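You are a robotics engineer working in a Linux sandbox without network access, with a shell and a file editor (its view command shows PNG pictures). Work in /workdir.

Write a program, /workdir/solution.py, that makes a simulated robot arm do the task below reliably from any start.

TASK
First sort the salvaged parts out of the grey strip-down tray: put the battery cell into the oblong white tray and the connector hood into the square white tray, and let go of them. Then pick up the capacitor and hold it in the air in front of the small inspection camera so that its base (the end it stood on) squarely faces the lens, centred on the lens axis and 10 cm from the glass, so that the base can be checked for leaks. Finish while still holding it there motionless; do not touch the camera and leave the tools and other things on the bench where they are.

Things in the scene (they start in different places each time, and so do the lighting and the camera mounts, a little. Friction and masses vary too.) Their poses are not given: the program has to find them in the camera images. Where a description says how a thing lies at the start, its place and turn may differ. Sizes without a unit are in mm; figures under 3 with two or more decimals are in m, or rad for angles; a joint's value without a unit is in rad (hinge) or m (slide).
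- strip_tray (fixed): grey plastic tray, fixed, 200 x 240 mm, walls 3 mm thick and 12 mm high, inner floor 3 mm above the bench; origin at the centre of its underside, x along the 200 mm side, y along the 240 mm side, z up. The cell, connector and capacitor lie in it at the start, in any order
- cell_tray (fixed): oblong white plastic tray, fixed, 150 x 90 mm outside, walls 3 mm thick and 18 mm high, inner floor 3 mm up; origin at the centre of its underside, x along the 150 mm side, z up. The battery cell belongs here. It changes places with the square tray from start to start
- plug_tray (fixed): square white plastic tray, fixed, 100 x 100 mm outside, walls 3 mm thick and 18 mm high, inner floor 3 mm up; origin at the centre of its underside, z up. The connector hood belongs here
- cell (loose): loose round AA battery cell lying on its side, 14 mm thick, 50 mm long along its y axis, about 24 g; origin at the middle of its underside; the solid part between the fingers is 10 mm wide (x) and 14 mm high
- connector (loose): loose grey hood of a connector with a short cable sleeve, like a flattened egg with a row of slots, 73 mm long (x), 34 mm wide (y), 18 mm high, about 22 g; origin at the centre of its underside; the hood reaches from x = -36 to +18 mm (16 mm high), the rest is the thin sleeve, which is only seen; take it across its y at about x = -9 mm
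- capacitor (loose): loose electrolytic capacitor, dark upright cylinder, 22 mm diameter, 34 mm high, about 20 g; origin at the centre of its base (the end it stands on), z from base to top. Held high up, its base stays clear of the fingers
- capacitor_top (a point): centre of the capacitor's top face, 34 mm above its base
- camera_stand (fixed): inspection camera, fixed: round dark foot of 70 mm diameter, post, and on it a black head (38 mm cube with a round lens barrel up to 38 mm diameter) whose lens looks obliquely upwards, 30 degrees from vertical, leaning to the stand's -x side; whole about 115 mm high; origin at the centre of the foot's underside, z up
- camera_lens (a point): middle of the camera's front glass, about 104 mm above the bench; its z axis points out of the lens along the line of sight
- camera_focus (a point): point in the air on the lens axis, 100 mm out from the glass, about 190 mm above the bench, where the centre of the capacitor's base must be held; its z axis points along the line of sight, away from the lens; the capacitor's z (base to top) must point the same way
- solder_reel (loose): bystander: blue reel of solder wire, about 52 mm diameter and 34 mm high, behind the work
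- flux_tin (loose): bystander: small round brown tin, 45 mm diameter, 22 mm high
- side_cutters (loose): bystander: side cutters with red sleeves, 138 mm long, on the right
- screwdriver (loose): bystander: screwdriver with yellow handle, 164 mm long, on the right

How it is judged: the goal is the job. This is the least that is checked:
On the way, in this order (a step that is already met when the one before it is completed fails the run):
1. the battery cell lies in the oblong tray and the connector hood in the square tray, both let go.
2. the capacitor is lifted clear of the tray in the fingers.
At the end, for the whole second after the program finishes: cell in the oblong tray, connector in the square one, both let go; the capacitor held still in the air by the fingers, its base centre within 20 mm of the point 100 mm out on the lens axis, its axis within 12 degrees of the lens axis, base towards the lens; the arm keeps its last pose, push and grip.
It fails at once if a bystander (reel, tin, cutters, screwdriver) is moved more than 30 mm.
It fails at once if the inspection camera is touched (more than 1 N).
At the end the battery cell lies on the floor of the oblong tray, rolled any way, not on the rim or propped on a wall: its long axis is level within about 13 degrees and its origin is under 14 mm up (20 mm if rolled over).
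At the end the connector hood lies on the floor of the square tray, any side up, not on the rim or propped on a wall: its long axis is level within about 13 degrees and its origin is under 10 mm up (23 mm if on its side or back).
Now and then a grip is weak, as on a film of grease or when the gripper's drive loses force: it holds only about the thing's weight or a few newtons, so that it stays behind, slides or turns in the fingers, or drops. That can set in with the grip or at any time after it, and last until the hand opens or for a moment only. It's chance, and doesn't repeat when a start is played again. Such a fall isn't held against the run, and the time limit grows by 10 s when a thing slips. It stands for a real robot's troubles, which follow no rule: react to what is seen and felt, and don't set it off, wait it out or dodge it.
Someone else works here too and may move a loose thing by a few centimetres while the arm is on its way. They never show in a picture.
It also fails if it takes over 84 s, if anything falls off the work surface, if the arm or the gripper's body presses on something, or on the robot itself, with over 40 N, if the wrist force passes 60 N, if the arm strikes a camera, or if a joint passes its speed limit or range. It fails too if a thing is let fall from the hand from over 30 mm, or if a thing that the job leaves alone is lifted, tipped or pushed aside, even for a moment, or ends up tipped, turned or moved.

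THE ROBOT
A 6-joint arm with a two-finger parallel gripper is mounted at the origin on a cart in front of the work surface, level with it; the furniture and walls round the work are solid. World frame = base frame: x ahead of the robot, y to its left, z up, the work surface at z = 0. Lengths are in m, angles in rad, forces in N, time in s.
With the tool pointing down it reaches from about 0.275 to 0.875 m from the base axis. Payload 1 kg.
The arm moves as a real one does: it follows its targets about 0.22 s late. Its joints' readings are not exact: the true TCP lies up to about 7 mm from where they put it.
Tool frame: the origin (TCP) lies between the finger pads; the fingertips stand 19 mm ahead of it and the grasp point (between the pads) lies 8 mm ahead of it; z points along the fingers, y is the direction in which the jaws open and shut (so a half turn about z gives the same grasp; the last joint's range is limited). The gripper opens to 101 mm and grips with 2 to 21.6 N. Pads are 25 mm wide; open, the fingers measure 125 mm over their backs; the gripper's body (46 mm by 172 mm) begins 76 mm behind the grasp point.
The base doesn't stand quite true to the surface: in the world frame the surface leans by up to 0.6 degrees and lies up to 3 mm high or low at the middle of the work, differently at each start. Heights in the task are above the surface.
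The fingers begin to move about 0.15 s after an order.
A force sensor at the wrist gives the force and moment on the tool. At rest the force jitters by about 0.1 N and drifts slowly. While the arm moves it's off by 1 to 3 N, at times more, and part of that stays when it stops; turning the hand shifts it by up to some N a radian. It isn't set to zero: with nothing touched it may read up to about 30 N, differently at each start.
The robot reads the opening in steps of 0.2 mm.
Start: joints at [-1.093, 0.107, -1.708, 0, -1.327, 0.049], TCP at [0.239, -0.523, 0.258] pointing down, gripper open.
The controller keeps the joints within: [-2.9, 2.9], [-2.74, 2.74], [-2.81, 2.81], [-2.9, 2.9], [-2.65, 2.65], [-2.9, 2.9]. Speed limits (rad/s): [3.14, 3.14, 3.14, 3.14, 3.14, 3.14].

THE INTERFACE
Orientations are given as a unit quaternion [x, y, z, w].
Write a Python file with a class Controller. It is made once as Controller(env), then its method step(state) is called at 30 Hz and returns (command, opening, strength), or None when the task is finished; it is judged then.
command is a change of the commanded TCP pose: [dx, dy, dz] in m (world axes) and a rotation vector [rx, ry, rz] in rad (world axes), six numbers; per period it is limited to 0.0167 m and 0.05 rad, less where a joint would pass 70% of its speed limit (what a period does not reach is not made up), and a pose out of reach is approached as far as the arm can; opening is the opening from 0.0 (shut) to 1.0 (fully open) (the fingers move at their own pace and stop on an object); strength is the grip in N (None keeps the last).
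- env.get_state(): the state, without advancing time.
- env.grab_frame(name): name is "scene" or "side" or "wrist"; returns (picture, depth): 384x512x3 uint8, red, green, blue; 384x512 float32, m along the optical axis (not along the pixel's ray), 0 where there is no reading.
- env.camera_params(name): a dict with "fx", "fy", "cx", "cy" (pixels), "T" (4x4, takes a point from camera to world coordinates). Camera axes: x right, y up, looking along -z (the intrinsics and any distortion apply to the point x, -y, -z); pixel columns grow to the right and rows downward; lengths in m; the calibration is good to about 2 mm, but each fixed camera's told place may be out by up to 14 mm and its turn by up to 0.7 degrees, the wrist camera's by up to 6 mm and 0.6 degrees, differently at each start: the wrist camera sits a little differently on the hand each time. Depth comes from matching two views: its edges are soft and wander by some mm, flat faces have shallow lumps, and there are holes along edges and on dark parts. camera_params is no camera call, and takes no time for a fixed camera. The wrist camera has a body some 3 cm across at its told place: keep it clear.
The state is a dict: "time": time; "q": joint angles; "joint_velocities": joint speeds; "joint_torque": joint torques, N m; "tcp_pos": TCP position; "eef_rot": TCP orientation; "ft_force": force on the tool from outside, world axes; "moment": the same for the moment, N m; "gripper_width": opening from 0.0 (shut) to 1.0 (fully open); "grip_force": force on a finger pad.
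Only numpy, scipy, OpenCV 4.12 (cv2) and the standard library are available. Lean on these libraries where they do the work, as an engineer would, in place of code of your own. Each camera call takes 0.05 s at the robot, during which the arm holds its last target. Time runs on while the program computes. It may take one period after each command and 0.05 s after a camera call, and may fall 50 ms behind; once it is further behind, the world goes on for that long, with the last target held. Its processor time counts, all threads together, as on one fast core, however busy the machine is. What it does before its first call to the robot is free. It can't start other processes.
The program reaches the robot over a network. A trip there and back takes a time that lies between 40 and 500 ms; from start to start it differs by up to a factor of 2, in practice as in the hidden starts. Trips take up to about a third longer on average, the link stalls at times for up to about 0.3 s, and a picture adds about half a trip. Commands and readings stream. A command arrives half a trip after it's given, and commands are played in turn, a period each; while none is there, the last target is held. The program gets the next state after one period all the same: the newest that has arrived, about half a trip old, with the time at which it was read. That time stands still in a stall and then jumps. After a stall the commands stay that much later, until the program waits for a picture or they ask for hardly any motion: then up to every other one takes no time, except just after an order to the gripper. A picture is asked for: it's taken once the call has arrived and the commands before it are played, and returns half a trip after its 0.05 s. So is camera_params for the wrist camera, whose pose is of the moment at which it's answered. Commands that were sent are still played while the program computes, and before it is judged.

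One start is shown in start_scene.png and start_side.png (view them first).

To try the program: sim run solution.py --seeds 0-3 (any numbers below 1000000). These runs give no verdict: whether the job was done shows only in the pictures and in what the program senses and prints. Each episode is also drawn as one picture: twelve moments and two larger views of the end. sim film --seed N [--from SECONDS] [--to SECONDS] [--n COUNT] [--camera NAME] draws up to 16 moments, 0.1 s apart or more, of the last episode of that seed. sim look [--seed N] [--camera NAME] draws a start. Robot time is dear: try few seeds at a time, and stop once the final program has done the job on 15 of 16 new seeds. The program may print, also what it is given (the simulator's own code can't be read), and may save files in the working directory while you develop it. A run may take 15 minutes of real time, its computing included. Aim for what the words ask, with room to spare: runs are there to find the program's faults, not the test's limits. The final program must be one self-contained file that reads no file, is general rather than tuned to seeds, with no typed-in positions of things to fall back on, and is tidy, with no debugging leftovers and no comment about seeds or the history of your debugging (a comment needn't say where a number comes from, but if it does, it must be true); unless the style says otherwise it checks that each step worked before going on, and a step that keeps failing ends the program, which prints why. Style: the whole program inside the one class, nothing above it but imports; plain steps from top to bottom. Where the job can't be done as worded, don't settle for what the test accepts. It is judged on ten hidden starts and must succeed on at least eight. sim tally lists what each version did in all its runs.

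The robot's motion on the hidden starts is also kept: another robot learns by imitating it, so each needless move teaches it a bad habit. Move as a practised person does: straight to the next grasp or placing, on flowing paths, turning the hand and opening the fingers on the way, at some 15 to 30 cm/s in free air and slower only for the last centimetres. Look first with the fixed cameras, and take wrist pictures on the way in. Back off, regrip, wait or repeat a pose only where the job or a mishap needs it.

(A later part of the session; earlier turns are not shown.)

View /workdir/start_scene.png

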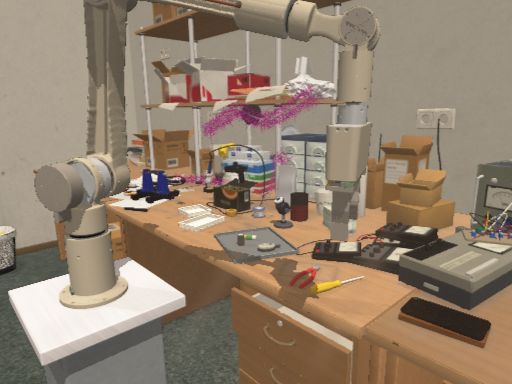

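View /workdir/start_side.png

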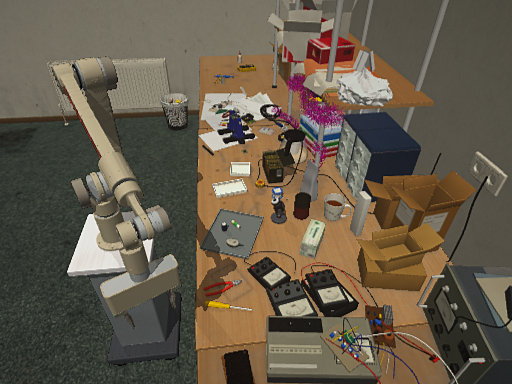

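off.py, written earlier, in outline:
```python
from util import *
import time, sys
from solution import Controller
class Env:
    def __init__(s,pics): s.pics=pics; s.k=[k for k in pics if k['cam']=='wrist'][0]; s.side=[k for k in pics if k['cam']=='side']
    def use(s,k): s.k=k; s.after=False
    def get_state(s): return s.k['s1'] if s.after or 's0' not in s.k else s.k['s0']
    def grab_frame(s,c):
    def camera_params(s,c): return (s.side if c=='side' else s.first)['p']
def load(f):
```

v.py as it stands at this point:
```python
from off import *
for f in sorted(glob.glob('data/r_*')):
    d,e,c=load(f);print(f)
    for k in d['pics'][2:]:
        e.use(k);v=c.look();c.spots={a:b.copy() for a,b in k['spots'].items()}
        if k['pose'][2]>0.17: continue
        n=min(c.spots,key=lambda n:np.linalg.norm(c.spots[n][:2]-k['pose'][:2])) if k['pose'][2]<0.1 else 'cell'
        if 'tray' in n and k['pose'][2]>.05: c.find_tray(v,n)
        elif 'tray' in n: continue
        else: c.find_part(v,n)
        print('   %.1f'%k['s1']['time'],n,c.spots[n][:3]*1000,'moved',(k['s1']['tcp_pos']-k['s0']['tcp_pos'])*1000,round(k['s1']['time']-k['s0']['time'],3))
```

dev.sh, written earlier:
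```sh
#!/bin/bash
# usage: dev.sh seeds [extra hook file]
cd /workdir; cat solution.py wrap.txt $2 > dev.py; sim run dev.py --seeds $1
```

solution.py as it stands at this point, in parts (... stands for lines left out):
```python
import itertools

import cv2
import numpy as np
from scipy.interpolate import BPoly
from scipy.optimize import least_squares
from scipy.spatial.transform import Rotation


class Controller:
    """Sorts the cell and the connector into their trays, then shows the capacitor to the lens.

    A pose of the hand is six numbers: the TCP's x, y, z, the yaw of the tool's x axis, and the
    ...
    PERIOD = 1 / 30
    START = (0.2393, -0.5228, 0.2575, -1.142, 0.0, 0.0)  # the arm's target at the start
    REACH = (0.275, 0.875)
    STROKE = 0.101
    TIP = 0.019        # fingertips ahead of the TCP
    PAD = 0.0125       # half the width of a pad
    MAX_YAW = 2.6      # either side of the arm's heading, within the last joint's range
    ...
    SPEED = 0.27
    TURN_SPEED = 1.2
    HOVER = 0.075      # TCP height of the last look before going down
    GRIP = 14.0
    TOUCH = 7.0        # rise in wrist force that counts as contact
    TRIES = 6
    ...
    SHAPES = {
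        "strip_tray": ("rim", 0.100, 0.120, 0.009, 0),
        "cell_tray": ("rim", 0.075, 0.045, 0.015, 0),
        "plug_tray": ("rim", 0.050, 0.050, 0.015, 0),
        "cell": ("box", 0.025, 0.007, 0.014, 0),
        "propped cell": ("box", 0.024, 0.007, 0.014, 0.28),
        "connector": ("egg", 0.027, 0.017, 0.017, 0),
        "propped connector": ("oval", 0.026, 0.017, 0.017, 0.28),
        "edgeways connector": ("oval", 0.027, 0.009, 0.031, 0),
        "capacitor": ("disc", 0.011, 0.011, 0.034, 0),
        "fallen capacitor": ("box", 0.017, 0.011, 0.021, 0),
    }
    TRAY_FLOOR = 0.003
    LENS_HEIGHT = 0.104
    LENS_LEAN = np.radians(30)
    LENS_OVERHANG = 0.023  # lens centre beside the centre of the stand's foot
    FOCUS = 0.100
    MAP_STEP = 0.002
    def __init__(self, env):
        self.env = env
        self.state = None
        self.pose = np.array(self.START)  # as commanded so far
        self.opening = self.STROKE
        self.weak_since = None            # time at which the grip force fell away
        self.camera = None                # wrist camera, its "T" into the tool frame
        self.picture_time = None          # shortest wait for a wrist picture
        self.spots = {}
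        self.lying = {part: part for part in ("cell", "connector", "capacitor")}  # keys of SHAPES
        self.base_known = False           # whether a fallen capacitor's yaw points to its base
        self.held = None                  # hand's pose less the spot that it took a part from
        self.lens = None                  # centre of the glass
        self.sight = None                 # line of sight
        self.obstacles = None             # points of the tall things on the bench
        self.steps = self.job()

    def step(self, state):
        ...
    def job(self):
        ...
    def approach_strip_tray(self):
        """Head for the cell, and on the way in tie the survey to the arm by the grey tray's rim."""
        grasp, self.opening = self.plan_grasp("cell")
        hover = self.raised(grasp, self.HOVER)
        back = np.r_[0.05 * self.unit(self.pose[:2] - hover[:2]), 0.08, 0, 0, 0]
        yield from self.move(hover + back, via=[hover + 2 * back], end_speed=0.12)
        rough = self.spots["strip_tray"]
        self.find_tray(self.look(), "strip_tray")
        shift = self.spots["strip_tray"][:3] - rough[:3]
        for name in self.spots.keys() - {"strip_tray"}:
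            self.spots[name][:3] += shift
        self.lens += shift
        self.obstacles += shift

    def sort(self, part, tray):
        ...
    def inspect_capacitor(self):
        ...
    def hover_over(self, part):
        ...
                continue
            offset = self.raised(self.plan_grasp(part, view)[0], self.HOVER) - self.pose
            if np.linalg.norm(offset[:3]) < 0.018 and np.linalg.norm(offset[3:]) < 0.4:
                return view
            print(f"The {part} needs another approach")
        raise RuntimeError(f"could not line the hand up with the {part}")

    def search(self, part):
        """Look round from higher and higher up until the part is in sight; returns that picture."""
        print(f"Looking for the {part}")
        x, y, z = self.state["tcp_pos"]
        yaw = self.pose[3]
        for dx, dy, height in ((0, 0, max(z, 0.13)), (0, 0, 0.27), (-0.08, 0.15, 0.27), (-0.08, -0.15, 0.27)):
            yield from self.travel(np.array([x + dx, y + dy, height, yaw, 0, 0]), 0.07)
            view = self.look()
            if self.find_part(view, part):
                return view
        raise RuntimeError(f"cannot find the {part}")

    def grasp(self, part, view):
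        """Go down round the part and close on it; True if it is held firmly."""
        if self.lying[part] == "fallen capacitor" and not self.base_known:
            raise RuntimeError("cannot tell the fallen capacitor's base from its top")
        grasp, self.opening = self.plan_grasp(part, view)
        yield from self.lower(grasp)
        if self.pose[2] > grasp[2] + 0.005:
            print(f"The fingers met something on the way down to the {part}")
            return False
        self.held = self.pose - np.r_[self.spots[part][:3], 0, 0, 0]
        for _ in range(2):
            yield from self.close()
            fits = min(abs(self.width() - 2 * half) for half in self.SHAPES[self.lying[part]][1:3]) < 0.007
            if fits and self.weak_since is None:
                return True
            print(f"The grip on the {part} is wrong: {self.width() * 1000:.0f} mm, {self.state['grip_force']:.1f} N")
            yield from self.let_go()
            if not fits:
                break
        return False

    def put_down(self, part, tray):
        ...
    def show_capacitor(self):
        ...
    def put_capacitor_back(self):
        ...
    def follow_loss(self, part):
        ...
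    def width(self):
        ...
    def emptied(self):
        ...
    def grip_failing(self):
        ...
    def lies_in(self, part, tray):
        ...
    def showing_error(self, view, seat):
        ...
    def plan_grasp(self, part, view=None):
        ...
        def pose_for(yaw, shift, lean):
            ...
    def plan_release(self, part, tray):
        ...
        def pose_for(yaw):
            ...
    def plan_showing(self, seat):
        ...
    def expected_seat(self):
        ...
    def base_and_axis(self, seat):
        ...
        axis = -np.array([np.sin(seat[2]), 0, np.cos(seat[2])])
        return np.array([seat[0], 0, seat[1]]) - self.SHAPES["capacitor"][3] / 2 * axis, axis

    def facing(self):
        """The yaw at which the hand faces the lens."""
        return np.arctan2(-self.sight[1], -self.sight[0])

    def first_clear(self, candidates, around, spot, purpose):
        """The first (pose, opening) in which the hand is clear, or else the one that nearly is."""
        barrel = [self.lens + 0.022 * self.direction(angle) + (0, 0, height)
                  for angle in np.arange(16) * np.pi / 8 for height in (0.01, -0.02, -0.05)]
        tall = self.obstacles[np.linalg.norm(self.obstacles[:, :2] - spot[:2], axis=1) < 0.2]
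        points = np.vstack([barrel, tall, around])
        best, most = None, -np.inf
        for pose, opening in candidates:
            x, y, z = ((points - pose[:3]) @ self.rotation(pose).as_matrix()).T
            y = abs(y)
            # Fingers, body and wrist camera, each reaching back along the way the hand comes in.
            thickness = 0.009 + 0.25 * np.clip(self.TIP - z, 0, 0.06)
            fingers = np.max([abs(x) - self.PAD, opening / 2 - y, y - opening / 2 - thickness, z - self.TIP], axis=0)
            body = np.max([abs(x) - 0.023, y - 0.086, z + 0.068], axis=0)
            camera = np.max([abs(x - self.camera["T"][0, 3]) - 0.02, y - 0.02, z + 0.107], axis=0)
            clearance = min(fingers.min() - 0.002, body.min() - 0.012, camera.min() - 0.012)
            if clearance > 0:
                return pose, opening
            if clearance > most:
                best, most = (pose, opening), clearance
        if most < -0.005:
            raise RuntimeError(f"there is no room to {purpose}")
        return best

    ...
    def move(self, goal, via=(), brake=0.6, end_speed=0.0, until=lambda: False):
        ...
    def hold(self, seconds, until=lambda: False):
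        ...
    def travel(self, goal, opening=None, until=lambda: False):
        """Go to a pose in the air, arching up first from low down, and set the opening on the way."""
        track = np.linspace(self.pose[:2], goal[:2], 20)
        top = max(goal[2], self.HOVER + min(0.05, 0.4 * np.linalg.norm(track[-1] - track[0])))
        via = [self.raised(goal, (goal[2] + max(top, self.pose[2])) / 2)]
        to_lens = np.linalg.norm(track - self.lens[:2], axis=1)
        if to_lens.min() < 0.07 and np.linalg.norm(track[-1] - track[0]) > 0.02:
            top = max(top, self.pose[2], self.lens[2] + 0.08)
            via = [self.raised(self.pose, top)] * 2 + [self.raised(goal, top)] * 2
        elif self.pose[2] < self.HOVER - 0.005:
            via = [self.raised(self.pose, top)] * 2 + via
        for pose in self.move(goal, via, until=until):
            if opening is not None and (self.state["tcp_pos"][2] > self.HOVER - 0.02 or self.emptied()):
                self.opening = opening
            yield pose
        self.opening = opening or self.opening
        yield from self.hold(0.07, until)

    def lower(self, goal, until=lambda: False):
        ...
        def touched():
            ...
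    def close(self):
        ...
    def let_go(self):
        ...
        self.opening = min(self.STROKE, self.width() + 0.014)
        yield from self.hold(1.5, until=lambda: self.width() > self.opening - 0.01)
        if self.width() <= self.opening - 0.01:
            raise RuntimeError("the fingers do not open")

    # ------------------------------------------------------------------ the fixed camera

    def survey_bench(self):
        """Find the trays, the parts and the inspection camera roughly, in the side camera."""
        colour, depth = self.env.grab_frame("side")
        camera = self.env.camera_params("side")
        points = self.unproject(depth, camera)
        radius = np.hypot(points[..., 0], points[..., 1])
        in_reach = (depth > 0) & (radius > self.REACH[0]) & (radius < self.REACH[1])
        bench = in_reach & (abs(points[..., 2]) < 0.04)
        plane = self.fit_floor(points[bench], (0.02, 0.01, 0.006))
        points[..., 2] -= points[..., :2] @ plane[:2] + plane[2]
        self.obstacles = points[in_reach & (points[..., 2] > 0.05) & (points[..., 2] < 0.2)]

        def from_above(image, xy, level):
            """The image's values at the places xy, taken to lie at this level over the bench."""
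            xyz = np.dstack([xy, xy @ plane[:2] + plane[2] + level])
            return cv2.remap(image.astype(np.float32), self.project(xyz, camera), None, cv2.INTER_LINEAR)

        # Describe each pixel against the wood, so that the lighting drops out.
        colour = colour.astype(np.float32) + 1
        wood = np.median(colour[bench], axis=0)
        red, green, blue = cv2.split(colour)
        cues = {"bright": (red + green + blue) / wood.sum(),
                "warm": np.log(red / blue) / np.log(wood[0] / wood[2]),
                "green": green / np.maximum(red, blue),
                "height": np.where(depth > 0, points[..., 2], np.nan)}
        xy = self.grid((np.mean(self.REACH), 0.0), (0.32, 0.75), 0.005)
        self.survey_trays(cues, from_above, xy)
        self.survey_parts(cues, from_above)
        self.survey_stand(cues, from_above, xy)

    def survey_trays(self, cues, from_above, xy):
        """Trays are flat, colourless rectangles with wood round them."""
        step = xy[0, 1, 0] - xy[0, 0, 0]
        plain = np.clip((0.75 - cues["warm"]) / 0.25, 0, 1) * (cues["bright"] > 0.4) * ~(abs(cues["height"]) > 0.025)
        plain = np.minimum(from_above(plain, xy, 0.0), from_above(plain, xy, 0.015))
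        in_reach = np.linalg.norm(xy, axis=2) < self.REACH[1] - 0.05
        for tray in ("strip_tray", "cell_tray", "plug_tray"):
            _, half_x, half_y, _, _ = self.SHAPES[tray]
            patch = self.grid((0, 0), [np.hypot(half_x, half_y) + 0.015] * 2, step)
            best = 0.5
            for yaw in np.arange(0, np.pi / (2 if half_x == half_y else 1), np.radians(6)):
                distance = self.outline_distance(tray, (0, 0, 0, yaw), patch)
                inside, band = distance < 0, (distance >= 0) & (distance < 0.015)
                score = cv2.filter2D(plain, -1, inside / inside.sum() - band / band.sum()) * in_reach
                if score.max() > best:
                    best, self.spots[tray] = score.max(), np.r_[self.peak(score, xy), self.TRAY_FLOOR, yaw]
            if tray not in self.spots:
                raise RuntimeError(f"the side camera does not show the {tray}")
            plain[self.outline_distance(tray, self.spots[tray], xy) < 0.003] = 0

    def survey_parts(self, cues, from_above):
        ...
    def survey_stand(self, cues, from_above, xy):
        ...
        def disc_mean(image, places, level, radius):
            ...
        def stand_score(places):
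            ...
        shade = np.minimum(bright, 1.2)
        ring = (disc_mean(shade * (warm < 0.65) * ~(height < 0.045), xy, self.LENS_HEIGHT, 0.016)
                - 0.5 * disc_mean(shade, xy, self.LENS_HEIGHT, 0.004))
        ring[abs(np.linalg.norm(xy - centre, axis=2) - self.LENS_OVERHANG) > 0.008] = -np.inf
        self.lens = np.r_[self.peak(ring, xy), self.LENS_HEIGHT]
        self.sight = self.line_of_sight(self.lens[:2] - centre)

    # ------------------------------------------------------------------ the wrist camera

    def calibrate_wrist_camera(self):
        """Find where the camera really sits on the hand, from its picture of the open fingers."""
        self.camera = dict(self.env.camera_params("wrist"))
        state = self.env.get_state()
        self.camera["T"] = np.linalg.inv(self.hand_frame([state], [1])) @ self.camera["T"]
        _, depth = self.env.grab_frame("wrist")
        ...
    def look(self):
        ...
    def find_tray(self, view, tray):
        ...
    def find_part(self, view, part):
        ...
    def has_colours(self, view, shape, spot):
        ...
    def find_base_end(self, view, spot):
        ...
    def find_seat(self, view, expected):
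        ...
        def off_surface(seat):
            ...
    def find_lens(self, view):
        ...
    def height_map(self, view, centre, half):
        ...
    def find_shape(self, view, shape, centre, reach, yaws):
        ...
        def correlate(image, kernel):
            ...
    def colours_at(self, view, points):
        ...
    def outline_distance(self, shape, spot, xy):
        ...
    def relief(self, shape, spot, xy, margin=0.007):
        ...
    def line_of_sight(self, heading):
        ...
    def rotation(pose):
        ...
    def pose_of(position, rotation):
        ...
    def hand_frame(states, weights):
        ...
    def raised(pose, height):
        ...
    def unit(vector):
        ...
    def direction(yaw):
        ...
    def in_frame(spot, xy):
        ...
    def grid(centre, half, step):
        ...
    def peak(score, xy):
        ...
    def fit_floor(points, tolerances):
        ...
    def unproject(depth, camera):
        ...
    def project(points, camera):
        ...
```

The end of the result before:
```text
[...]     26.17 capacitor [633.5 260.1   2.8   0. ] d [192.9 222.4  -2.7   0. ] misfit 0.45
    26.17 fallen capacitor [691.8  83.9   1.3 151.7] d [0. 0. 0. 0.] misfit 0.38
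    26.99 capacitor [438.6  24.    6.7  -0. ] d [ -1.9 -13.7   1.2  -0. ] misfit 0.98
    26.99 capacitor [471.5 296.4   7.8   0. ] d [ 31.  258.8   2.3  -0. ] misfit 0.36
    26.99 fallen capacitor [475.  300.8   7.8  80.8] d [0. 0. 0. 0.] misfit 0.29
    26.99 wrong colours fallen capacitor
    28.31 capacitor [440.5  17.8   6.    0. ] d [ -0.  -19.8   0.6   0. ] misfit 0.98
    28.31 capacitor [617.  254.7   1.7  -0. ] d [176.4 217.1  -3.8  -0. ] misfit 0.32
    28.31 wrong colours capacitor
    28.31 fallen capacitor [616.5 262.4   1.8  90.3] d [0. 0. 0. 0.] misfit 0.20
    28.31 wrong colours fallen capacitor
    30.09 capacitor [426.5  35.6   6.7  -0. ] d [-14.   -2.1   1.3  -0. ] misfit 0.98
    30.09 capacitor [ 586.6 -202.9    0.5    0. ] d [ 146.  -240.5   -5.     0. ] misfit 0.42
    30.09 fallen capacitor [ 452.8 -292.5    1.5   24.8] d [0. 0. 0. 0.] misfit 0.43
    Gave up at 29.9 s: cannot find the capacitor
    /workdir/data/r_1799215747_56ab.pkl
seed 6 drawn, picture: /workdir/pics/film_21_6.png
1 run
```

```bash
cd /workdir; python3 show.py; sim film --seed 6 --from 24.4 --to 27 --n 12 --camera side
```

View /workdir/pics/f.png

```text
q range [-1.1 -0.2 -2.2 -0.2 -1.4 -0.1] [ 0.9  0.5 -1.6  0.  -0.7  2.1] path 3.56
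picture: /workdir/pics/part_0_6.png
```

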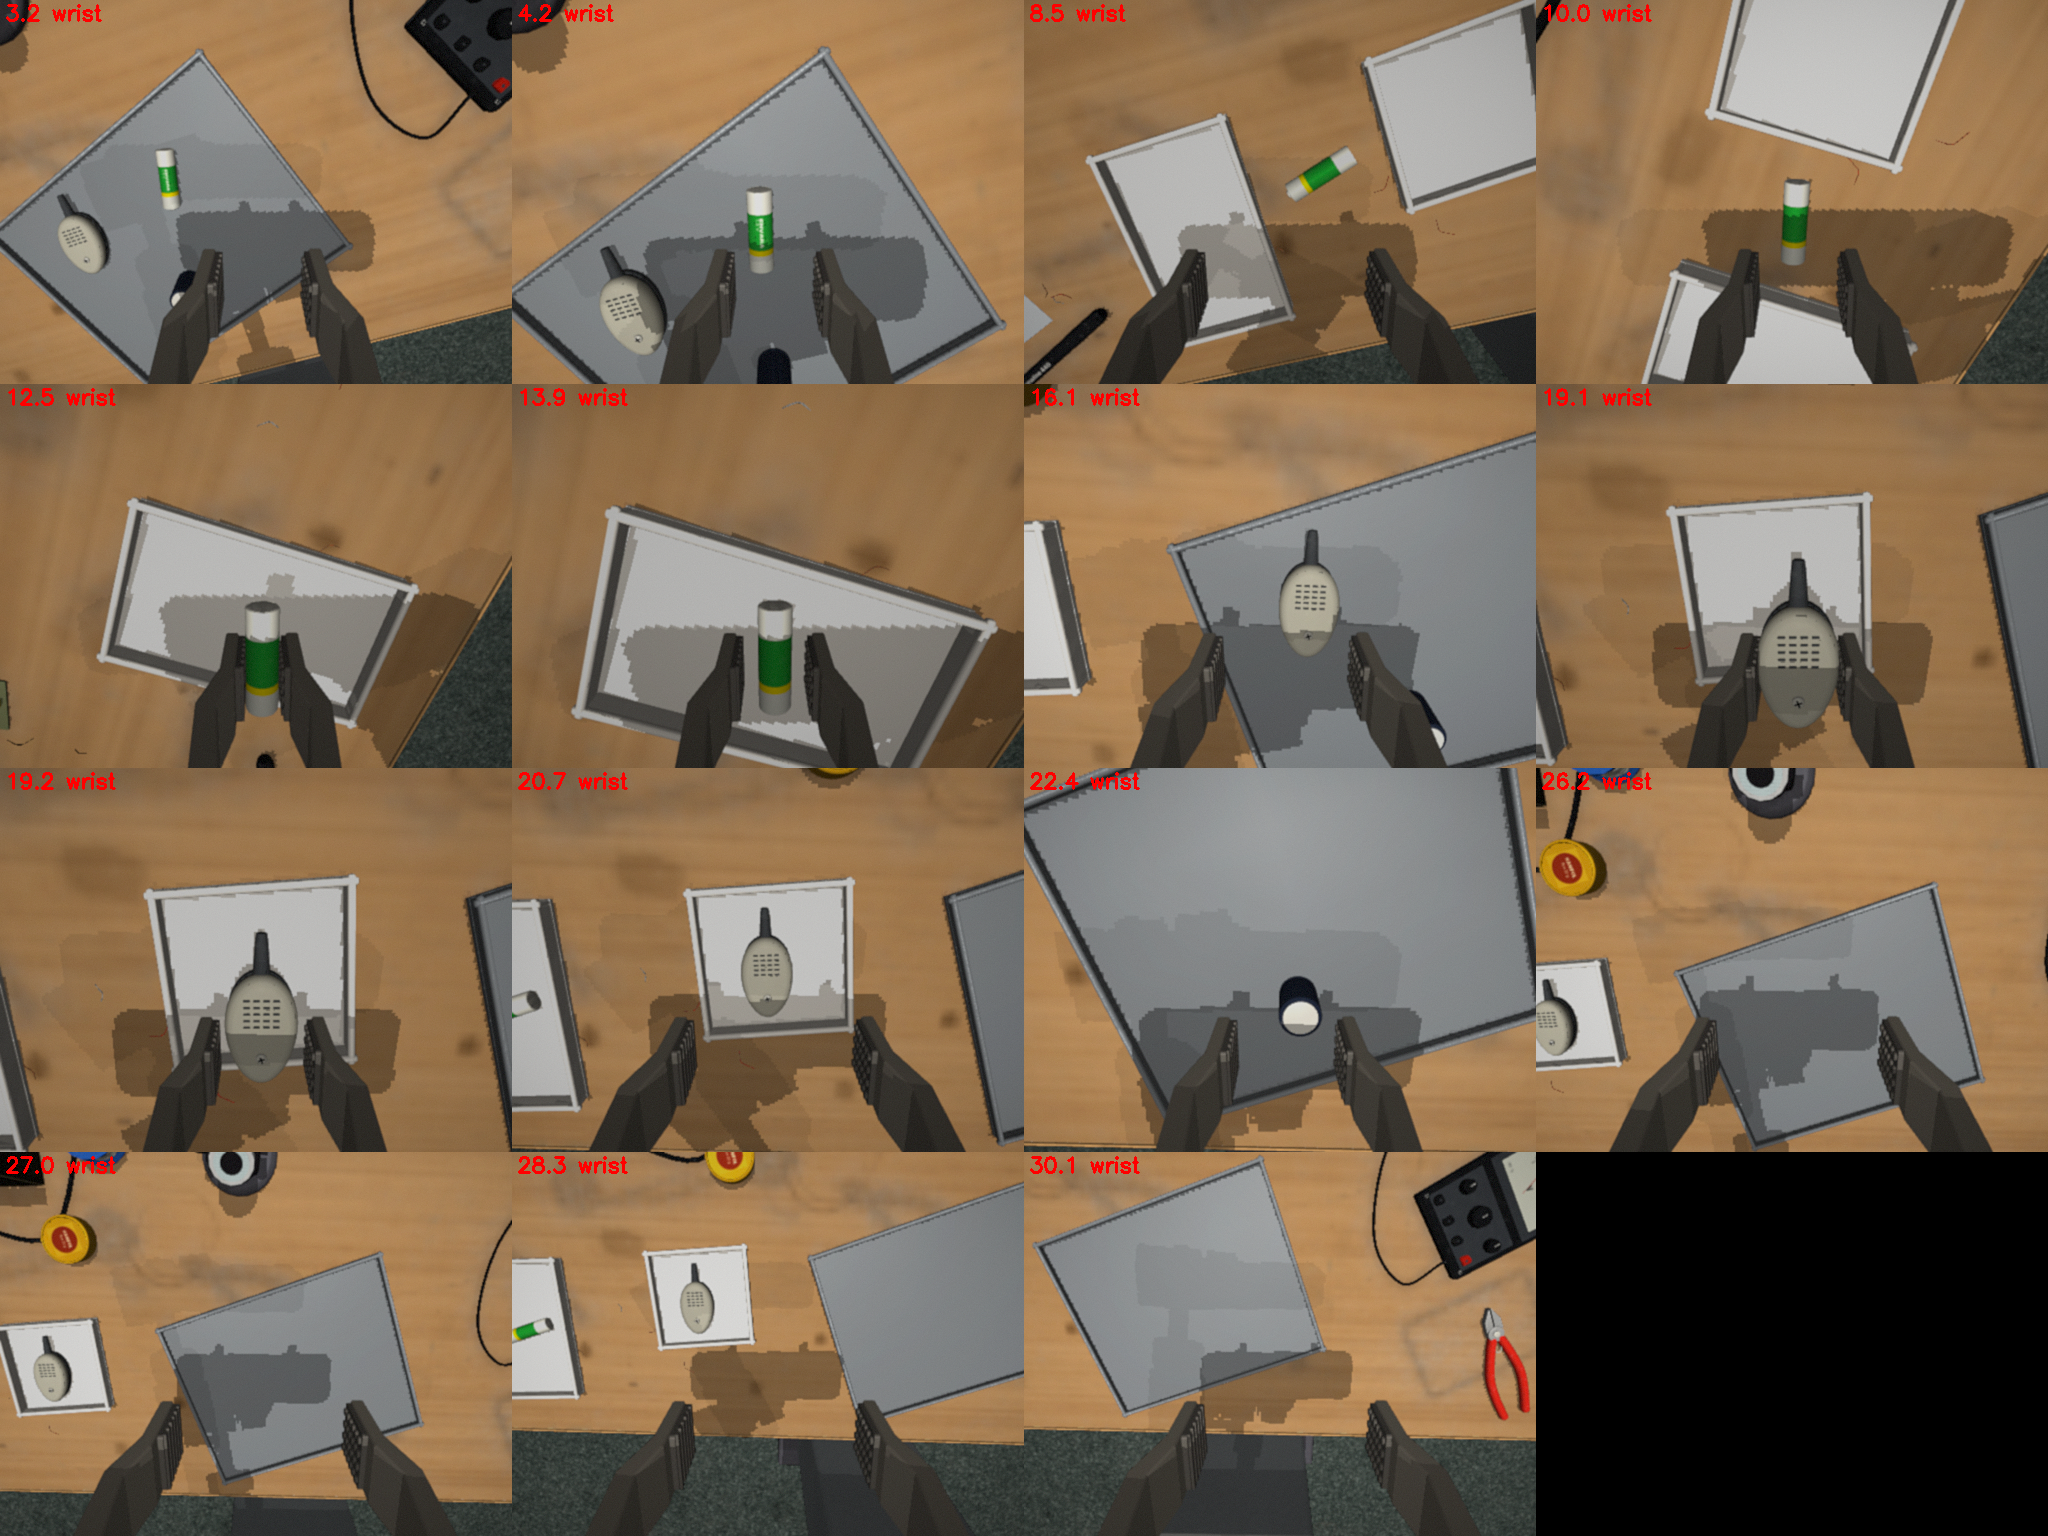

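View /workdir/pics/part_0_6.png

```bash
cd /workdir; sim tally
```

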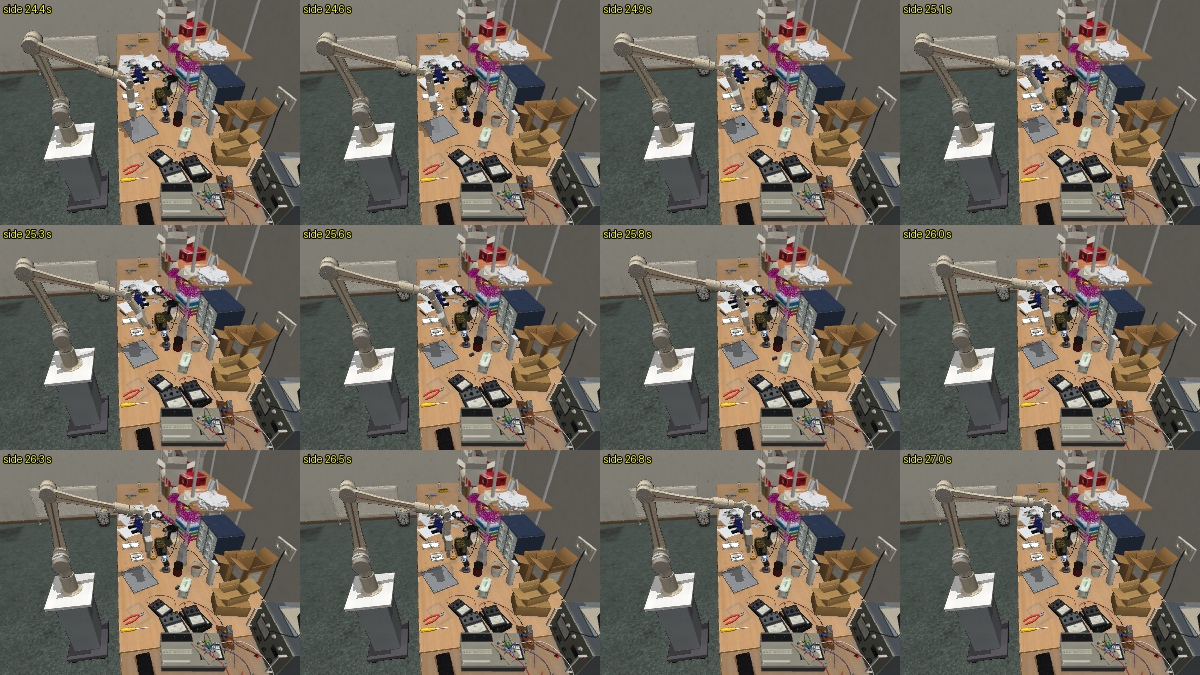

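```text
version 1, probe0.py: 2 runs, on seeds 0-1; peak wrist force 0 N, highest fall 0 mm, largest shift of a thing to be left alone 0 mm
version 2, probe1.py: 3 runs, on seeds 2,5,11; peak wrist force 1 N, highest fall 0 mm, largest shift of a thing to be left alone 0 mm
version 3, probe0.py: 10 runs, on seeds 3-4,6-8,10,13-15,17; peak wrist force 1 N, highest fall 0 mm, largest shift of a thing to be left alone 0 mm
version 4, dev.py: 1 runs, on seeds 11; peak wrist force 2 N, highest fall 0 mm, largest shift of a thing to be left alone 0 mm
version 5, dev.py: 4 runs, on seeds 2-5; peak wrist force 1 N, highest fall 0 mm, largest shift of a thing to be left alone 0 mm
version 6, dev.py: 1 runs, on seeds 6; peak wrist force 5 N, highest fall 116 mm, largest shift of a thing to be left alone 0 mm
The program as it stands hasn't run.
```

```bash
cd /workdir; python3 - <<'E'
s=open('solution.py').read()
def rep(a,b,new):
    global s
    i=s.index(a);j=s.index(b,i);s=s[:i]+new+s[j:]
rep("    def search(self, part):","    def grasp(self",'''    def search(self, part):
        """Look for a strayed part below the hand, then wherever the side camera sees something new;
        returns the picture that shows it."""
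        print(f"Looking for the {part}")
        place, height, tried = self.state["tcp_pos"][:2], max(0.13, self.state["tcp_pos"][2]), []
        for _ in range(5):
            heading = np.arctan2(place[1], place[0])
            yaw = np.clip(self.pose[3], heading - 2.2, heading + 2.2)
            height = max(height, self.clear_height([place]))
            yield from self.travel(np.r_[place, height, yaw, 0, 0], 0.07)
            view = self.look()
            if self.find_part(view, part):
                return view
            tried.append(place)
            new = self.survey_change(part, tried)
            if new is None and height >= 0.27:
                break
            place, height = (tried[0], 0.27) if new is None else (new, 0.15)
        raise RuntimeError(f"cannot find the {part}")

''')
rep("    def first_clear(","        best, most = None",'''    def tall_points(self):
        """Points of everything tall enough to meet the hand: as surveyed, and round the lens."""
        barrel = [self.lens + 0.022 * self.direction(angle) + (0, 0, height)
                  for angle in np.arange(16) * np.pi / 8 for height in (0.01, -0.02, -0.05)]
        return np.vstack([barrel, self.obstacles])

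    def clear_height(self, track):
        """The TCP height at which fingers, load and body pass over the tall things along a track."""
        tall = self.tall_points()
        distance, _ = KDTree(track).query(tall[:, :2], distance_upper_bound=0.11)
        return np.max(np.r_[0, tall[distance < 0.05, 2] + 0.06, tall[distance < 0.11, 2] - 0.045])

    def first_clear(self, candidates, around, spot, purpose):
        """The first (pose, opening) in which the hand is clear, or else the one that nearly is."""
        tall = self.tall_points()
        points = np.vstack([tall[np.linalg.norm(tall[:, :2] - spot[:2], axis=1) < 0.2], around])
''')
rep("        track = np.linspace(self.pose[:2]","        for pose in self.move(goal, via, until",'''        distance = np.linalg.norm(goal[:2] - self.pose[:2])
        top = max(goal[2], self.HOVER + min(0.05, 0.4 * distance))
        via = [self.raised(goal, (goal[2] + max(top, self.pose[2])) / 2)]
        clear = self.clear_height(np.linspace(self.pose[:2], goal[:2], 30))
        if clear > min(goal[2], max(self.pose[2], self.HOVER)) and distance > 0.02:
            top = max(top, self.pose[2], clear + 0.02)
            via = [self.raised(self.pose, top)] * 2 + [self.raised(goal, top)] * 2
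        elif self.pose[2] < self.HOVER - 0.005:
            via = [self.raised(self.pose, top)] * 2 + via
''')
rep("    def survey_bench(self):","    def survey_trays",'''    def survey_bench(self):
        """Find the trays, the parts and the inspection camera roughly, in the side camera."""
        cues, from_above, points = self.look_from_side()
        xy = self.grid((np.mean(self.REACH), 0.0), (0.32, 0.75), 0.005)
        self.survey_trays(cues, from_above, xy)
        self.survey_parts(cues, from_above)
        self.survey_stand(cues, from_above, xy)
        along, aside = self.in_frame((0, 0, 0, np.arctan2(self.pose[1], self.pose[0])), points)
        robot = (along < np.linalg.norm(self.pose[:2]) + 0.15) & (abs(aside) < 0.15)
        self.obstacles = points[~robot & (points[:, 2] > 0.05) & (points[:, 2] < 0.3)]
        self.survey = {"cues": cues, "xy": xy, "parts": [self.spots[part][:2].copy() for part in self.lying],
                       "shift": np.zeros(3)}

    def look_from_side(self):
        """A side picture: cues per pixel, a function to view them from above, and points in reach."""
        colour, depth = self.env.grab_frame("side")
        camera = self.env.camera_params("side")
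        points = self.unproject(depth, camera)
        radius = np.hypot(points[..., 0], points[..., 1])
        in_reach = (depth > 0) & (radius > self.REACH[0]) & (radius < self.REACH[1] + 0.1)
        bench = in_reach & (abs(points[..., 2]) < 0.04) & (radius < self.REACH[1])
        plane = self.fit_floor(points[bench], (0.02, 0.01, 0.006))
        points[..., 2] -= points[..., :2] @ plane[:2] + plane[2]

        def from_above(image, xy, level):
            """The image's values at the places xy, taken to lie at this level over the bench."""
            xyz = np.dstack([xy, xy @ plane[:2] + plane[2] + level])
            return cv2.remap(image.astype(np.float32), self.project(xyz, camera), None, cv2.INTER_LINEAR)

        # Describe each pixel against the wood, so that the lighting drops out.
        colour = colour.astype(np.float32) + 1
        wood = np.median(colour[bench], axis=0)
        red, green, blue = cv2.split(colour)
        cues = {"bright": (red + green + blue) / wood.sum(),
                "warm": np.log(red / blue) / np.log(wood[0] / wood[2]),
                "green": green / np.maximum(red, blue),
                "height": np.where(depth > 0, points[..., 2], np.nan)}
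        return cues, from_above, points[in_reach]

''')
s=s.replace('''    # ------------------------------------------------------------------ the wrist camera
''','''    def survey_change(self, part, tried):
        """The likeliest untried place where the bench shows something new; None if there is none."""
        now, from_above, _ = self.look_from_side()
        first, xy, shift = self.survey["cues"], self.survey["xy"], self.survey["shift"][:2]
        # Shadows darken the bench but keep its tint; the arm is left out by its height.
        change = (np.minimum(abs(now["warm"] - first["warm"]), 1) + np.minimum(abs(now["green"] - first["green"]), 1)
                  + np.clip(np.log(first["bright"] / now["bright"]) - 0.9, 0, 1)) * (first["bright"] > 0.4)
        arm = np.uint8(np.fmax(now["height"], first["height"]) > 0.06)
        change *= (cv2.dilate(arm, np.ones((9, 9), np.uint8)) == 0) & ~(first["height"] < -0.03)
        score = cv2.GaussianBlur(from_above(change, xy, 0.01), (0, 0), 1.5)
        score *= np.linalg.norm(xy, axis=2) < self.REACH[1]
        others = [self.spots[other][:2] for other in self.lying if other != part]
        for place in self.survey["parts"] + [place - shift for place in others + tried]:
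            score *= np.linalg.norm(xy - place, axis=2) > 0.04
        return self.peak(score, xy) + shift if score.max() > 0.3 else None

    # ------------------------------------------------------------------ the wrist camera
''')
s=s.replace('''        shift = self.spots["strip_tray"][:3] - rough[:3]
''','''        shift = self.survey["shift"] = self.spots["strip_tray"][:3] - rough[:3]
''')
s=s.replace("from scipy.spatial.transform","from scipy.spatial import KDTree\nfrom scipy.spatial.transform")
s=s.replace("        self.steps = self.job()","        self.survey = None                # what the side camera showed at the start\n        self.steps = self.job()")
open('solution.py','w').write(s)
s=open('wrap.txt').read()
s=s.replace("    def hook(","""    def survey_change(self,*a):
        r=Base.survey_change(self,*a); self.say('change',None if r is None else r*1000); return r
    def hook(""")
open('wrap.txt','w').write(s)
E
cat > v.py <<'E'
from off import *
for f in sorted(glob.glob('data/p*')):
    d,e,c=load(f);c.survey_bench();S=c.spots;t=time.process_time()
    print(len(c.obstacles),np.array([c.clear_height(np.linspace(S[a][:2],S[b][:2],30)) for a,b in (('cell','cell_tray'),('cell_tray','connector'),('connector','plug_tray'),('plug_tray','capacitor'))]),round((time.process_time()-t)/4,4),c.plan_grasp('cell')[0],c.survey_change('cell',[]))
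E
python3 v.py; sed -i 's/(21,0.6,1.0)/(21,0.3,0.55)/; s/(10,0.7,1.6),(32,0.7,1.6)/(10,0.4,1.1),(32,0.4,1.1)/' hook_drop.txt;  ./dev.sh 7-8 hook_drop.txt
```

```text
8799 [0. 0. 0. 0.] 0.0012 [0.515 0.056 0.024 0.332 0.    0.   ] None
seed 7: ran (6.75 s, 0.17 s of it while the program computed)
  peaks (forces smoothed over 0.04 s; joint_speed as a share of its limit): {'wrist_N': 5.24, 'joint_speed': 0.2}
  printed:
     3.15 strip_tray [479.7  30.6   2.2   6.5] d [ 4.7 -9.4 -0.8  0.5] misfit 0.24
     4.06 cell [517.9  78.4   4.6   9.2] d [ 0.2  5.8  2.5 -3.3] misfit 0.09
     5.39 grasp cell True w 10.7 F 14.0 [517.9  78.4  25.6   9.2   0.    0. ]
    Traceback (most recent call last):
      File "/workdir/dev.py", line 958, in step
        try: r=Base.step(self,s)
               ~~~~~~~~~^^^^^^^^
      File "/workdir/dev.py", line 82, in step
        pose = next(self.steps)
      File "/workdir/dev.py", line 99, in job
        yield from self.sort("cell", "cell_tray")
      File "/workdir/dev.py", line 120, in sort
        if (yield from self.grasp(part, view)) and (yield from self.put_down(part, tray)):
                                                    ^^^^^^^^^^^^^^^^^^^^^^^^^^^^^^^^^^^^
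      File "/workdir/dev.py", line 194, in put_down
        yield from self.travel(self.raised(self.plan_release(part, tray), self.HOVER), until=self.emptied)
                                           ~~~~~~~~~~~~~~~~~^^^^^^^^^^^^
      File "/workdir/dev.py", line 348, in plan_release
        return self.first_clear(candidates, np.empty((0, 3)), target, f"reach into the {tray}")[0]
               ~~~~~~~~~~~~~~~~^^^^^^^^^^^^^^^^^^^^^^^^^^^^^^^^^^^^^^^^^^^^^^^^^^^^^^^^^^^^^^^^
      File "/workdir/dev.py", line 400, in first_clear
        clearance = min(fingers.min() - 0.002, body.min() - 0.012, camera.min() - 0.012)
                        ~~~~~~~~~~~^^
    ValueError: zero-size array to reduction operation minimum which has no identity
    
    /workdir/data/r_1799215847_7e6c.pkl
seed 8: ran (9.02 s, 0.27 s of it while the program computed)
  peaks (forces smoothed over 0.04 s; joint_speed as a share of its limit): {'wrist_N': 1.83, 'joint_speed': 0.33}
  printed:
     2.94 strip_tray [514.9  41.1   2.2 176.8] d [-5.1 16.1 -0.8  2.8] misfit 0.44
     3.91 cell [530.7 -21.    3.9  62. ] d [-2.2 -4.1  1.8 -1.4] misfit 0.05
     5.24 grasp cell True w 10.7 F 14.0 [ 530.7  -21.    24.9 -118.     0.     0. ]
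     6.11 TEST DROP [523.9  49.2 102. ]
     6.34 FORCE 0.3 z 109
    The cell has slipped from the fingers
    Looking for the cell
     7.61 cell [510.7 -41.    0.    0. ] d [-20.  -20.   -3.9 -62. ] misfit 1.00
     7.61 cell [555.9 317.    0.5 167.6] d [ 25.2 338.   -3.5 -74.4] misfit 0.45
     7.61 propped cell [506.4 131.7   3.   81.2] d [0. 0. 0. 0.] misfit 0.18
    Traceback (most recent call last):
      File "/workdir/dev.py", line 958, in step
        try: r=Base.step(self,s)
               ~~~~~~~~~^^^^^^^^
      File "/workdir/dev.py", line 82, in step
        pose = next(self.steps)
      File "/workdir/dev.py", line 99, in job
        yield from self.sort("cell", "cell_tray")
      File "/workdir/dev.py", line 119, in sort
        view = yield from self.hover_over(part)
               ^^^^^^^^^^^^^^^^^^^^^^^^^^^^^^^^
      File "/workdir/dev.py", line 139, in hover_over
        grasp, opening = self.plan_grasp(part, view)
                         ~~~~~~~~~~~~~~~^^^^^^^^^^^^
      File "/workdir/dev.py", line 332, in plan_grasp
        return self.first_clear(candidates, around, spot, f"grasp the {part}")
               ~~~~~~~~~~~~~~~~^^^^^^^^^^^^^^^^^^^^^^^^^^^^^^^^^^^^^^^^^^^^^^^
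      File "/workdir/dev.py", line 400, in first_clear
        clearance = min(fingers.min() - 0.002, body.min() - 0.012, camera.min() - 0.012)
                        ~~~~~~~~~~~^^
    ValueError: zero-size array to reduction operation minimum which has no identity
    
    /workdir/data/r_1799215849_2438.pkl
seed 7 drawn, picture: /workdir/pics/film_23_7.png
seed 8 drawn, picture: /workdir/pics/film_23_8.png
2 run
Traceback (most recent call last):
  File "/workdir/v.py", line 4, in <module>
    print(len(c.obstacles),np.array([c.clear_height(np.linspace(S[a][:2],S[b][:2],30)) for a,b in (('cell','cell_tray'),('cell_tray','connector'),('connector','plug_tray'),('plug_tray','capacitor'))]),round((time.process_time()-t)/4,4),c.plan_grasp('cell')[0],c.survey_change('cell',[]))
                                                                                                                                                                                                                                            ~~~~~~~~~~~~^^^^^^^^
  File "/workdir/solution.py", line 332, in plan_grasp
    return self.first_clear(candidates, around, spot, f"grasp the {part}")
           ~~~~~~~~~~~~~~~~^^^^^^^^^^^^^^^^^^^^^^^^^^^^^^^^^^^^^^^^^^^^^^^
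  File "/workdir/solution.py", line 400, in first_clear
    clearance = min(fingers.min() - 0.002, body.min() - 0.012, camera.min() - 0.012)
                    ~~~~~~~~~~~^^
ValueError: zero-size array to reduction operation minimum which has no identity
```

```bash
cd /workdir; sed -i 's/clearance = min(fingers.min() - 0.002, body.min() - 0.012, camera.min() - 0.012)/clearance = np.min(np.r_[1, fingers - 0.002, body - 0.012, camera - 0.012])/' solution.py; wc -l solution.py; grep -c "def " solution.py; grep "    def " solution.py | sort | uniq -d; python3 v.py && ./dev.sh 7-8 hook_drop.txt
```

```text
922 solution.py
73
8799 [0. 0. 0. 0.] 0.0011 [0.515 0.056 0.024 0.332 0.    0.   ] None
9016 [0.    0.    0.036 0.036] 0.0011 [ 0.446 -0.005  0.024  0.592  0.     0.   ] None
8396 [0. 0. 0. 0.] 0.0011 [ 0.554  0.017  0.024 -0.282 -0.     0.   ] None
8955 [0. 0. 0. 0.] 0.0011 [ 0.537  0.068  0.024 -1.022 -0.     0.   ] None
9251 [0.    0.    0.    0.069] 0.0011 [ 0.512  0.005  0.024 -1.325 -0.     0.   ] None
8805 [0.    0.069 0.069 0.037] 0.0011 [ 0.535 -0.027  0.024 -0.882 -0.     0.   ] None
9260 [0. 0. 0. 0.] 0.0011 [ 0.527  0.012  0.024 -1.651 -0.    -0.   ] None
8261 [0.    0.    0.038 0.038] 0.0011 [0.533 0.02  0.024 0.783 0.    0.   ] None
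9406 [0. 0. 0. 0.] 0.0011 [0.513 0.082 0.024 0.217 0.    0.   ] None
8782 [0. 0. 0. 0.] 0.0011 [ 0.538 -0.033  0.024 -2.034 -0.    -0.   ] None
9239 [0. 0. 0. 0.] 0.0011 [ 0.545 -0.05   0.024 -1.651 -0.    -0.   ] None
8895 [0.069 0.    0.031 0.069] 0.0011 [ 0.57   0.071  0.024 -0.385 -0.     0.   ] None
8547 [0. 0. 0. 0.] 0.0011 [ 0.532 -0.006  0.024 -0.703 -0.     0.   ] None
seed 7: ran (35.88 s, 0.44 s of it while the program computed)
  peaks (forces smoothed over 0.04 s; joint_speed as a share of its limit): {'wrist_N': 1.61, 'joint_speed': 0.52}
  printed:
     3.17 strip_tray [479.8  30.6   2.1   6.5] d [ 4.8 -9.4 -0.9  0.5] misfit 0.24
     4.08 cell [518.   78.4   4.7   9.7] d [ 0.2  5.8  2.5 -2.7] misfit 0.08
     5.41 grasp cell True w 10.7 F 14.0 [518.   78.4  25.7   9.7   0.    0. ]
     6.34 TEST DROP [498.6 158.1 106.5]
     6.58 FORCE 0.0 z 99
     6.95 cell_tray [472.8 267.5   5.5 171.7] d [ 3.  -3.1  3.4 -2.3] misfit 0.39
    The cell has slipped from the fingers
    Looking for the cell
     7.76 cell [520.8  73.5   5.6 100.4] d [  2.8  -5.    0.9 -89.3] misfit 0.95
     7.76 cell [476.7 267.3   6.3  19.7] d [-41.3 188.9   1.7  10. ] misfit 0.09
    The cell lies in the cell_tray
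     9.58 connector [490.5   7.5   3.4  84.8] d [ 0.8 -1.1  1.2 -7.9] misfit 0.05
    10.98 grasp connector True w 32.4 F 14.0 [490.5   7.5  24.4  84.8   0.    0. ]
    11.48 TEST DROP [488.7  10.2  57.3]
    11.72 FORCE 0.0 z 95
    The connector has slipped from the fingers
    Looking for the connector
    13.10 connector [502.1 -32.9   4.6  38.2] d [ 11.6 -40.4   1.2 -46.7] misfit 0.98
    13.10 connector [495.6  81.1   4.6  74.1] d [  5.   73.6   1.2 -10.7] misfit 0.05
    14.12 connector [495.2  80.4   4.3  73.9] d [-0.4 -0.7 -0.3 -0.2] misfit 0.03
    15.43 grasp connector True w 32.4 F 14.0 [495.2  80.4  25.3  73.9   0.    0. ]
    17.51 plug_tray [469.4 429.4   7.5   0. ] d [ 4.7 -6.2  5.3 -6. ] misfit 0.35
    18.82 connector [466.9 421.    8.2  74.5] d [-0.1  0.2  0.2  0.5] misfit 0.04
    The connector lies in the plug_tray
    20.89 capacitor [438.4  77.5   3.2   0. ] d [  0.7   0.9   1.1 -37.8] misfit 0.07
    22.12 grasp capacitor True w 21.7 F 14.0 [438.4  77.5  32.2  33.4   0.    0. ]
    22.39 TEST DROP [436.3  76.9  34.5]
    22.62 FORCE 0.0 z 66
    The capacitor is not held well; putting it back
    The capacitor has slipped from the fingers
    Looking for the capacitor
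    23.63 capacitor [453.7  50.4   3.6  -0. ] d [ 15.3 -27.    0.4  -0. ] misfit 0.47
    23.63 capacitor [454.   49.8   3.6   0. ] d [ 15.6 -27.6   0.4   0. ] misfit 0.25
    23.63 fallen capacitor [455.7  45.3   3.5 116.5] d [0. 0. 0. 0.] misfit 0.09
    25.66 fallen capacitor [457.4  47.7   3.3 120.7] d [0. 0. 0. 0.] misfit 0.05
    The capacitor needs another approach
    28.93 fallen capacitor [458.6  48.6   4.9 121.7] d [0. 0. 0. 0.] misfit 0.06
    30.20 grasp capacitor True w 21.7 F 14.0 [463.2  41.   29.3 121.7  19.5  12. ]
    32.71 lens True [672.8  45.8 105.5] d [ 2.  -0.8  2.4] yaw 4.8 -> 0.1
    32.71 seat [ 1.3 15.5 67.2] from [ 2.8 16.2 67.1]
    34.48 lens True [672.9  46.5 108. ] d [0.1 0.7 2.4] yaw 0.1 -> 0.7
    34.48 seat [ 1.5 15.6 66.7] from [ 1.3 15.5 67.2]
    The capacitor's base is 3.0 mm and 0.4 degrees off the lens's focus
    /workdir/data/r_1799215897_7b11.pkl
seed 8: ran (35.21 s, 0.25 s of it while the program computed)
  peaks (forces smoothed over 0.04 s; joint_speed as a share of its limit): {'wrist_N': 1.8, 'joint_speed': 0.4}
  printed:
     2.92 strip_tray [514.7  41.2   2.2 176.8] d [-5.3 16.2 -0.8  2.8] misfit 0.42
     3.90 cell [530.7 -20.3   3.3  62.2] d [-2.  -3.5  1.2 -1.2] misfit 0.06
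     5.23 grasp cell True w 10.7 F 14.0 [ 530.7  -20.3   24.3 -117.8    0.     0. ]
     5.67 TEST DROP [528.  -20.3  42.2]
     5.90 FORCE 0.3 z 84
    The cell has slipped from the fingers
    Looking for the cell
     7.14 cell [552.5   8.7   2.6  35. ] d [ 21.8  29.   -0.7 -27.2] misfit 0.50
     7.14 cell [556.9  11.6   2.5  34. ] d [ 26.2  32.   -0.8 -28.2] misfit 0.06
     9.74 cell [557.2  11.1   3.1  34.4] d [ 0.3 -0.6  0.6  0.4] misfit 0.10
    11.07 grasp cell True w 14.3 F 14.0 [557.2  11.1  24.1  34.4   0.    0. ]
    13.74 cell_tray [479.9 506.2   3.7   8.4] d [ 5.2 -4.9  1.6  2.4] misfit 0.37
    15.12 cell [479.8 506.2   4.   34.6] d [-0.1 -0.1 -0.2  0.2] misfit 0.06
    The cell lies in the cell_tray
    17.45 connector [532.1  90.3   2.1 161.7] d [-4.7 -2.9 -0.1 12.1] misfit 0.06
    18.98 grasp connector True w 32.4 F 14.0 [532.1  90.3  23.1 -18.3   0.    0. ]
    19.98 TEST DROP [538.5 175.4 105.7]
    20.22 FORCE 4.3 z 94
    20.52 plug_tray [533.8 265.7   3.   78.2] d [-1.  -5.5  0.8  0.1] misfit 0.28
    The connector has slipped from the fingers
    Looking for the connector
    21.52 connector [553.1 113.3   4.   74.6] d [ 21.   23.    1.9 -87.1] misfit 0.99
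    21.52 connector [538.6 265.5   3.2 146.9] d [  6.5 175.2   1.2 -14.8] misfit 0.07
    The connector lies in the plug_tray
    23.24 capacitor [479.5   1.5   2.6  -0. ] d [  0.8  -1.7   0.5 -67.9] misfit 0.06
    24.51 grasp capacitor True w 21.7 F 14.0 [479.5   1.5  31.6 -18.3   0.    0. ]
    25.00 TEST DROP [477.6   1.3  59.4]
    25.24 FORCE 4.0 z 116
    The capacitor is not held well; putting it back
    The capacitor has slipped from the fingers
    Looking for the capacitor
    26.54 capacitor [481.3  21.6   3.4   0. ] d [ 1.8 20.1  0.8  0. ] misfit 0.98
    26.54 capacitor [589.3  70.    2.1  -0. ] d [109.8  68.5  -0.5  -0. ] misfit 0.26
    26.54 fallen capacitor [585.1  69.    2.1  12.8] d [0. 0. 0. 0.] misfit 0.10
    27.71 fallen capacitor [585.2  74.8   3.9  12.4] d [0. 0. 0. 0.] misfit 0.05
    The capacitor needs another approach
    28.64 fallen capacitor [584.7  74.6   2.8  11. ] d [0. 0. 0. 0.] misfit 0.05
    29.94 grasp capacitor True w 21.7 F 14.0 [576.   73.   27.1  11.    4.4 -22.5]
    31.34 lens True [687.8 -40.1 103.3] d [ 0.  -3.3  0.2] yaw -5.7 -> 0.4
    31.34 seat [ 1.  15.5 66.5] from [ 2.8 16.2 67.1]
    33.11 lens True [689.  -39.  105.9] d [1.3 1.1 2.5] yaw 0.4 -> -3.5
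    33.11 seat [ 1.  15.5 66.3] from [ 1.  15.5 66.5]
    33.88 lens True [689.  -39.  105.9] d [-0.  -0.1  0. ] yaw -3.5 -> -4.1
    33.88 seat [ 1.1 15.5 66.6] from [ 1.  15.5 66.3]
    The capacitor's base is 1.1 mm and 0.4 degrees off the lens's focus
    /workdir/data/r_1799215898_79e0.pkl
seed 7 drawn, picture: /workdir/pics/film_25_7.png
seed 8 drawn, picture: /workdir/pics/film_25_8.png
2 run
```

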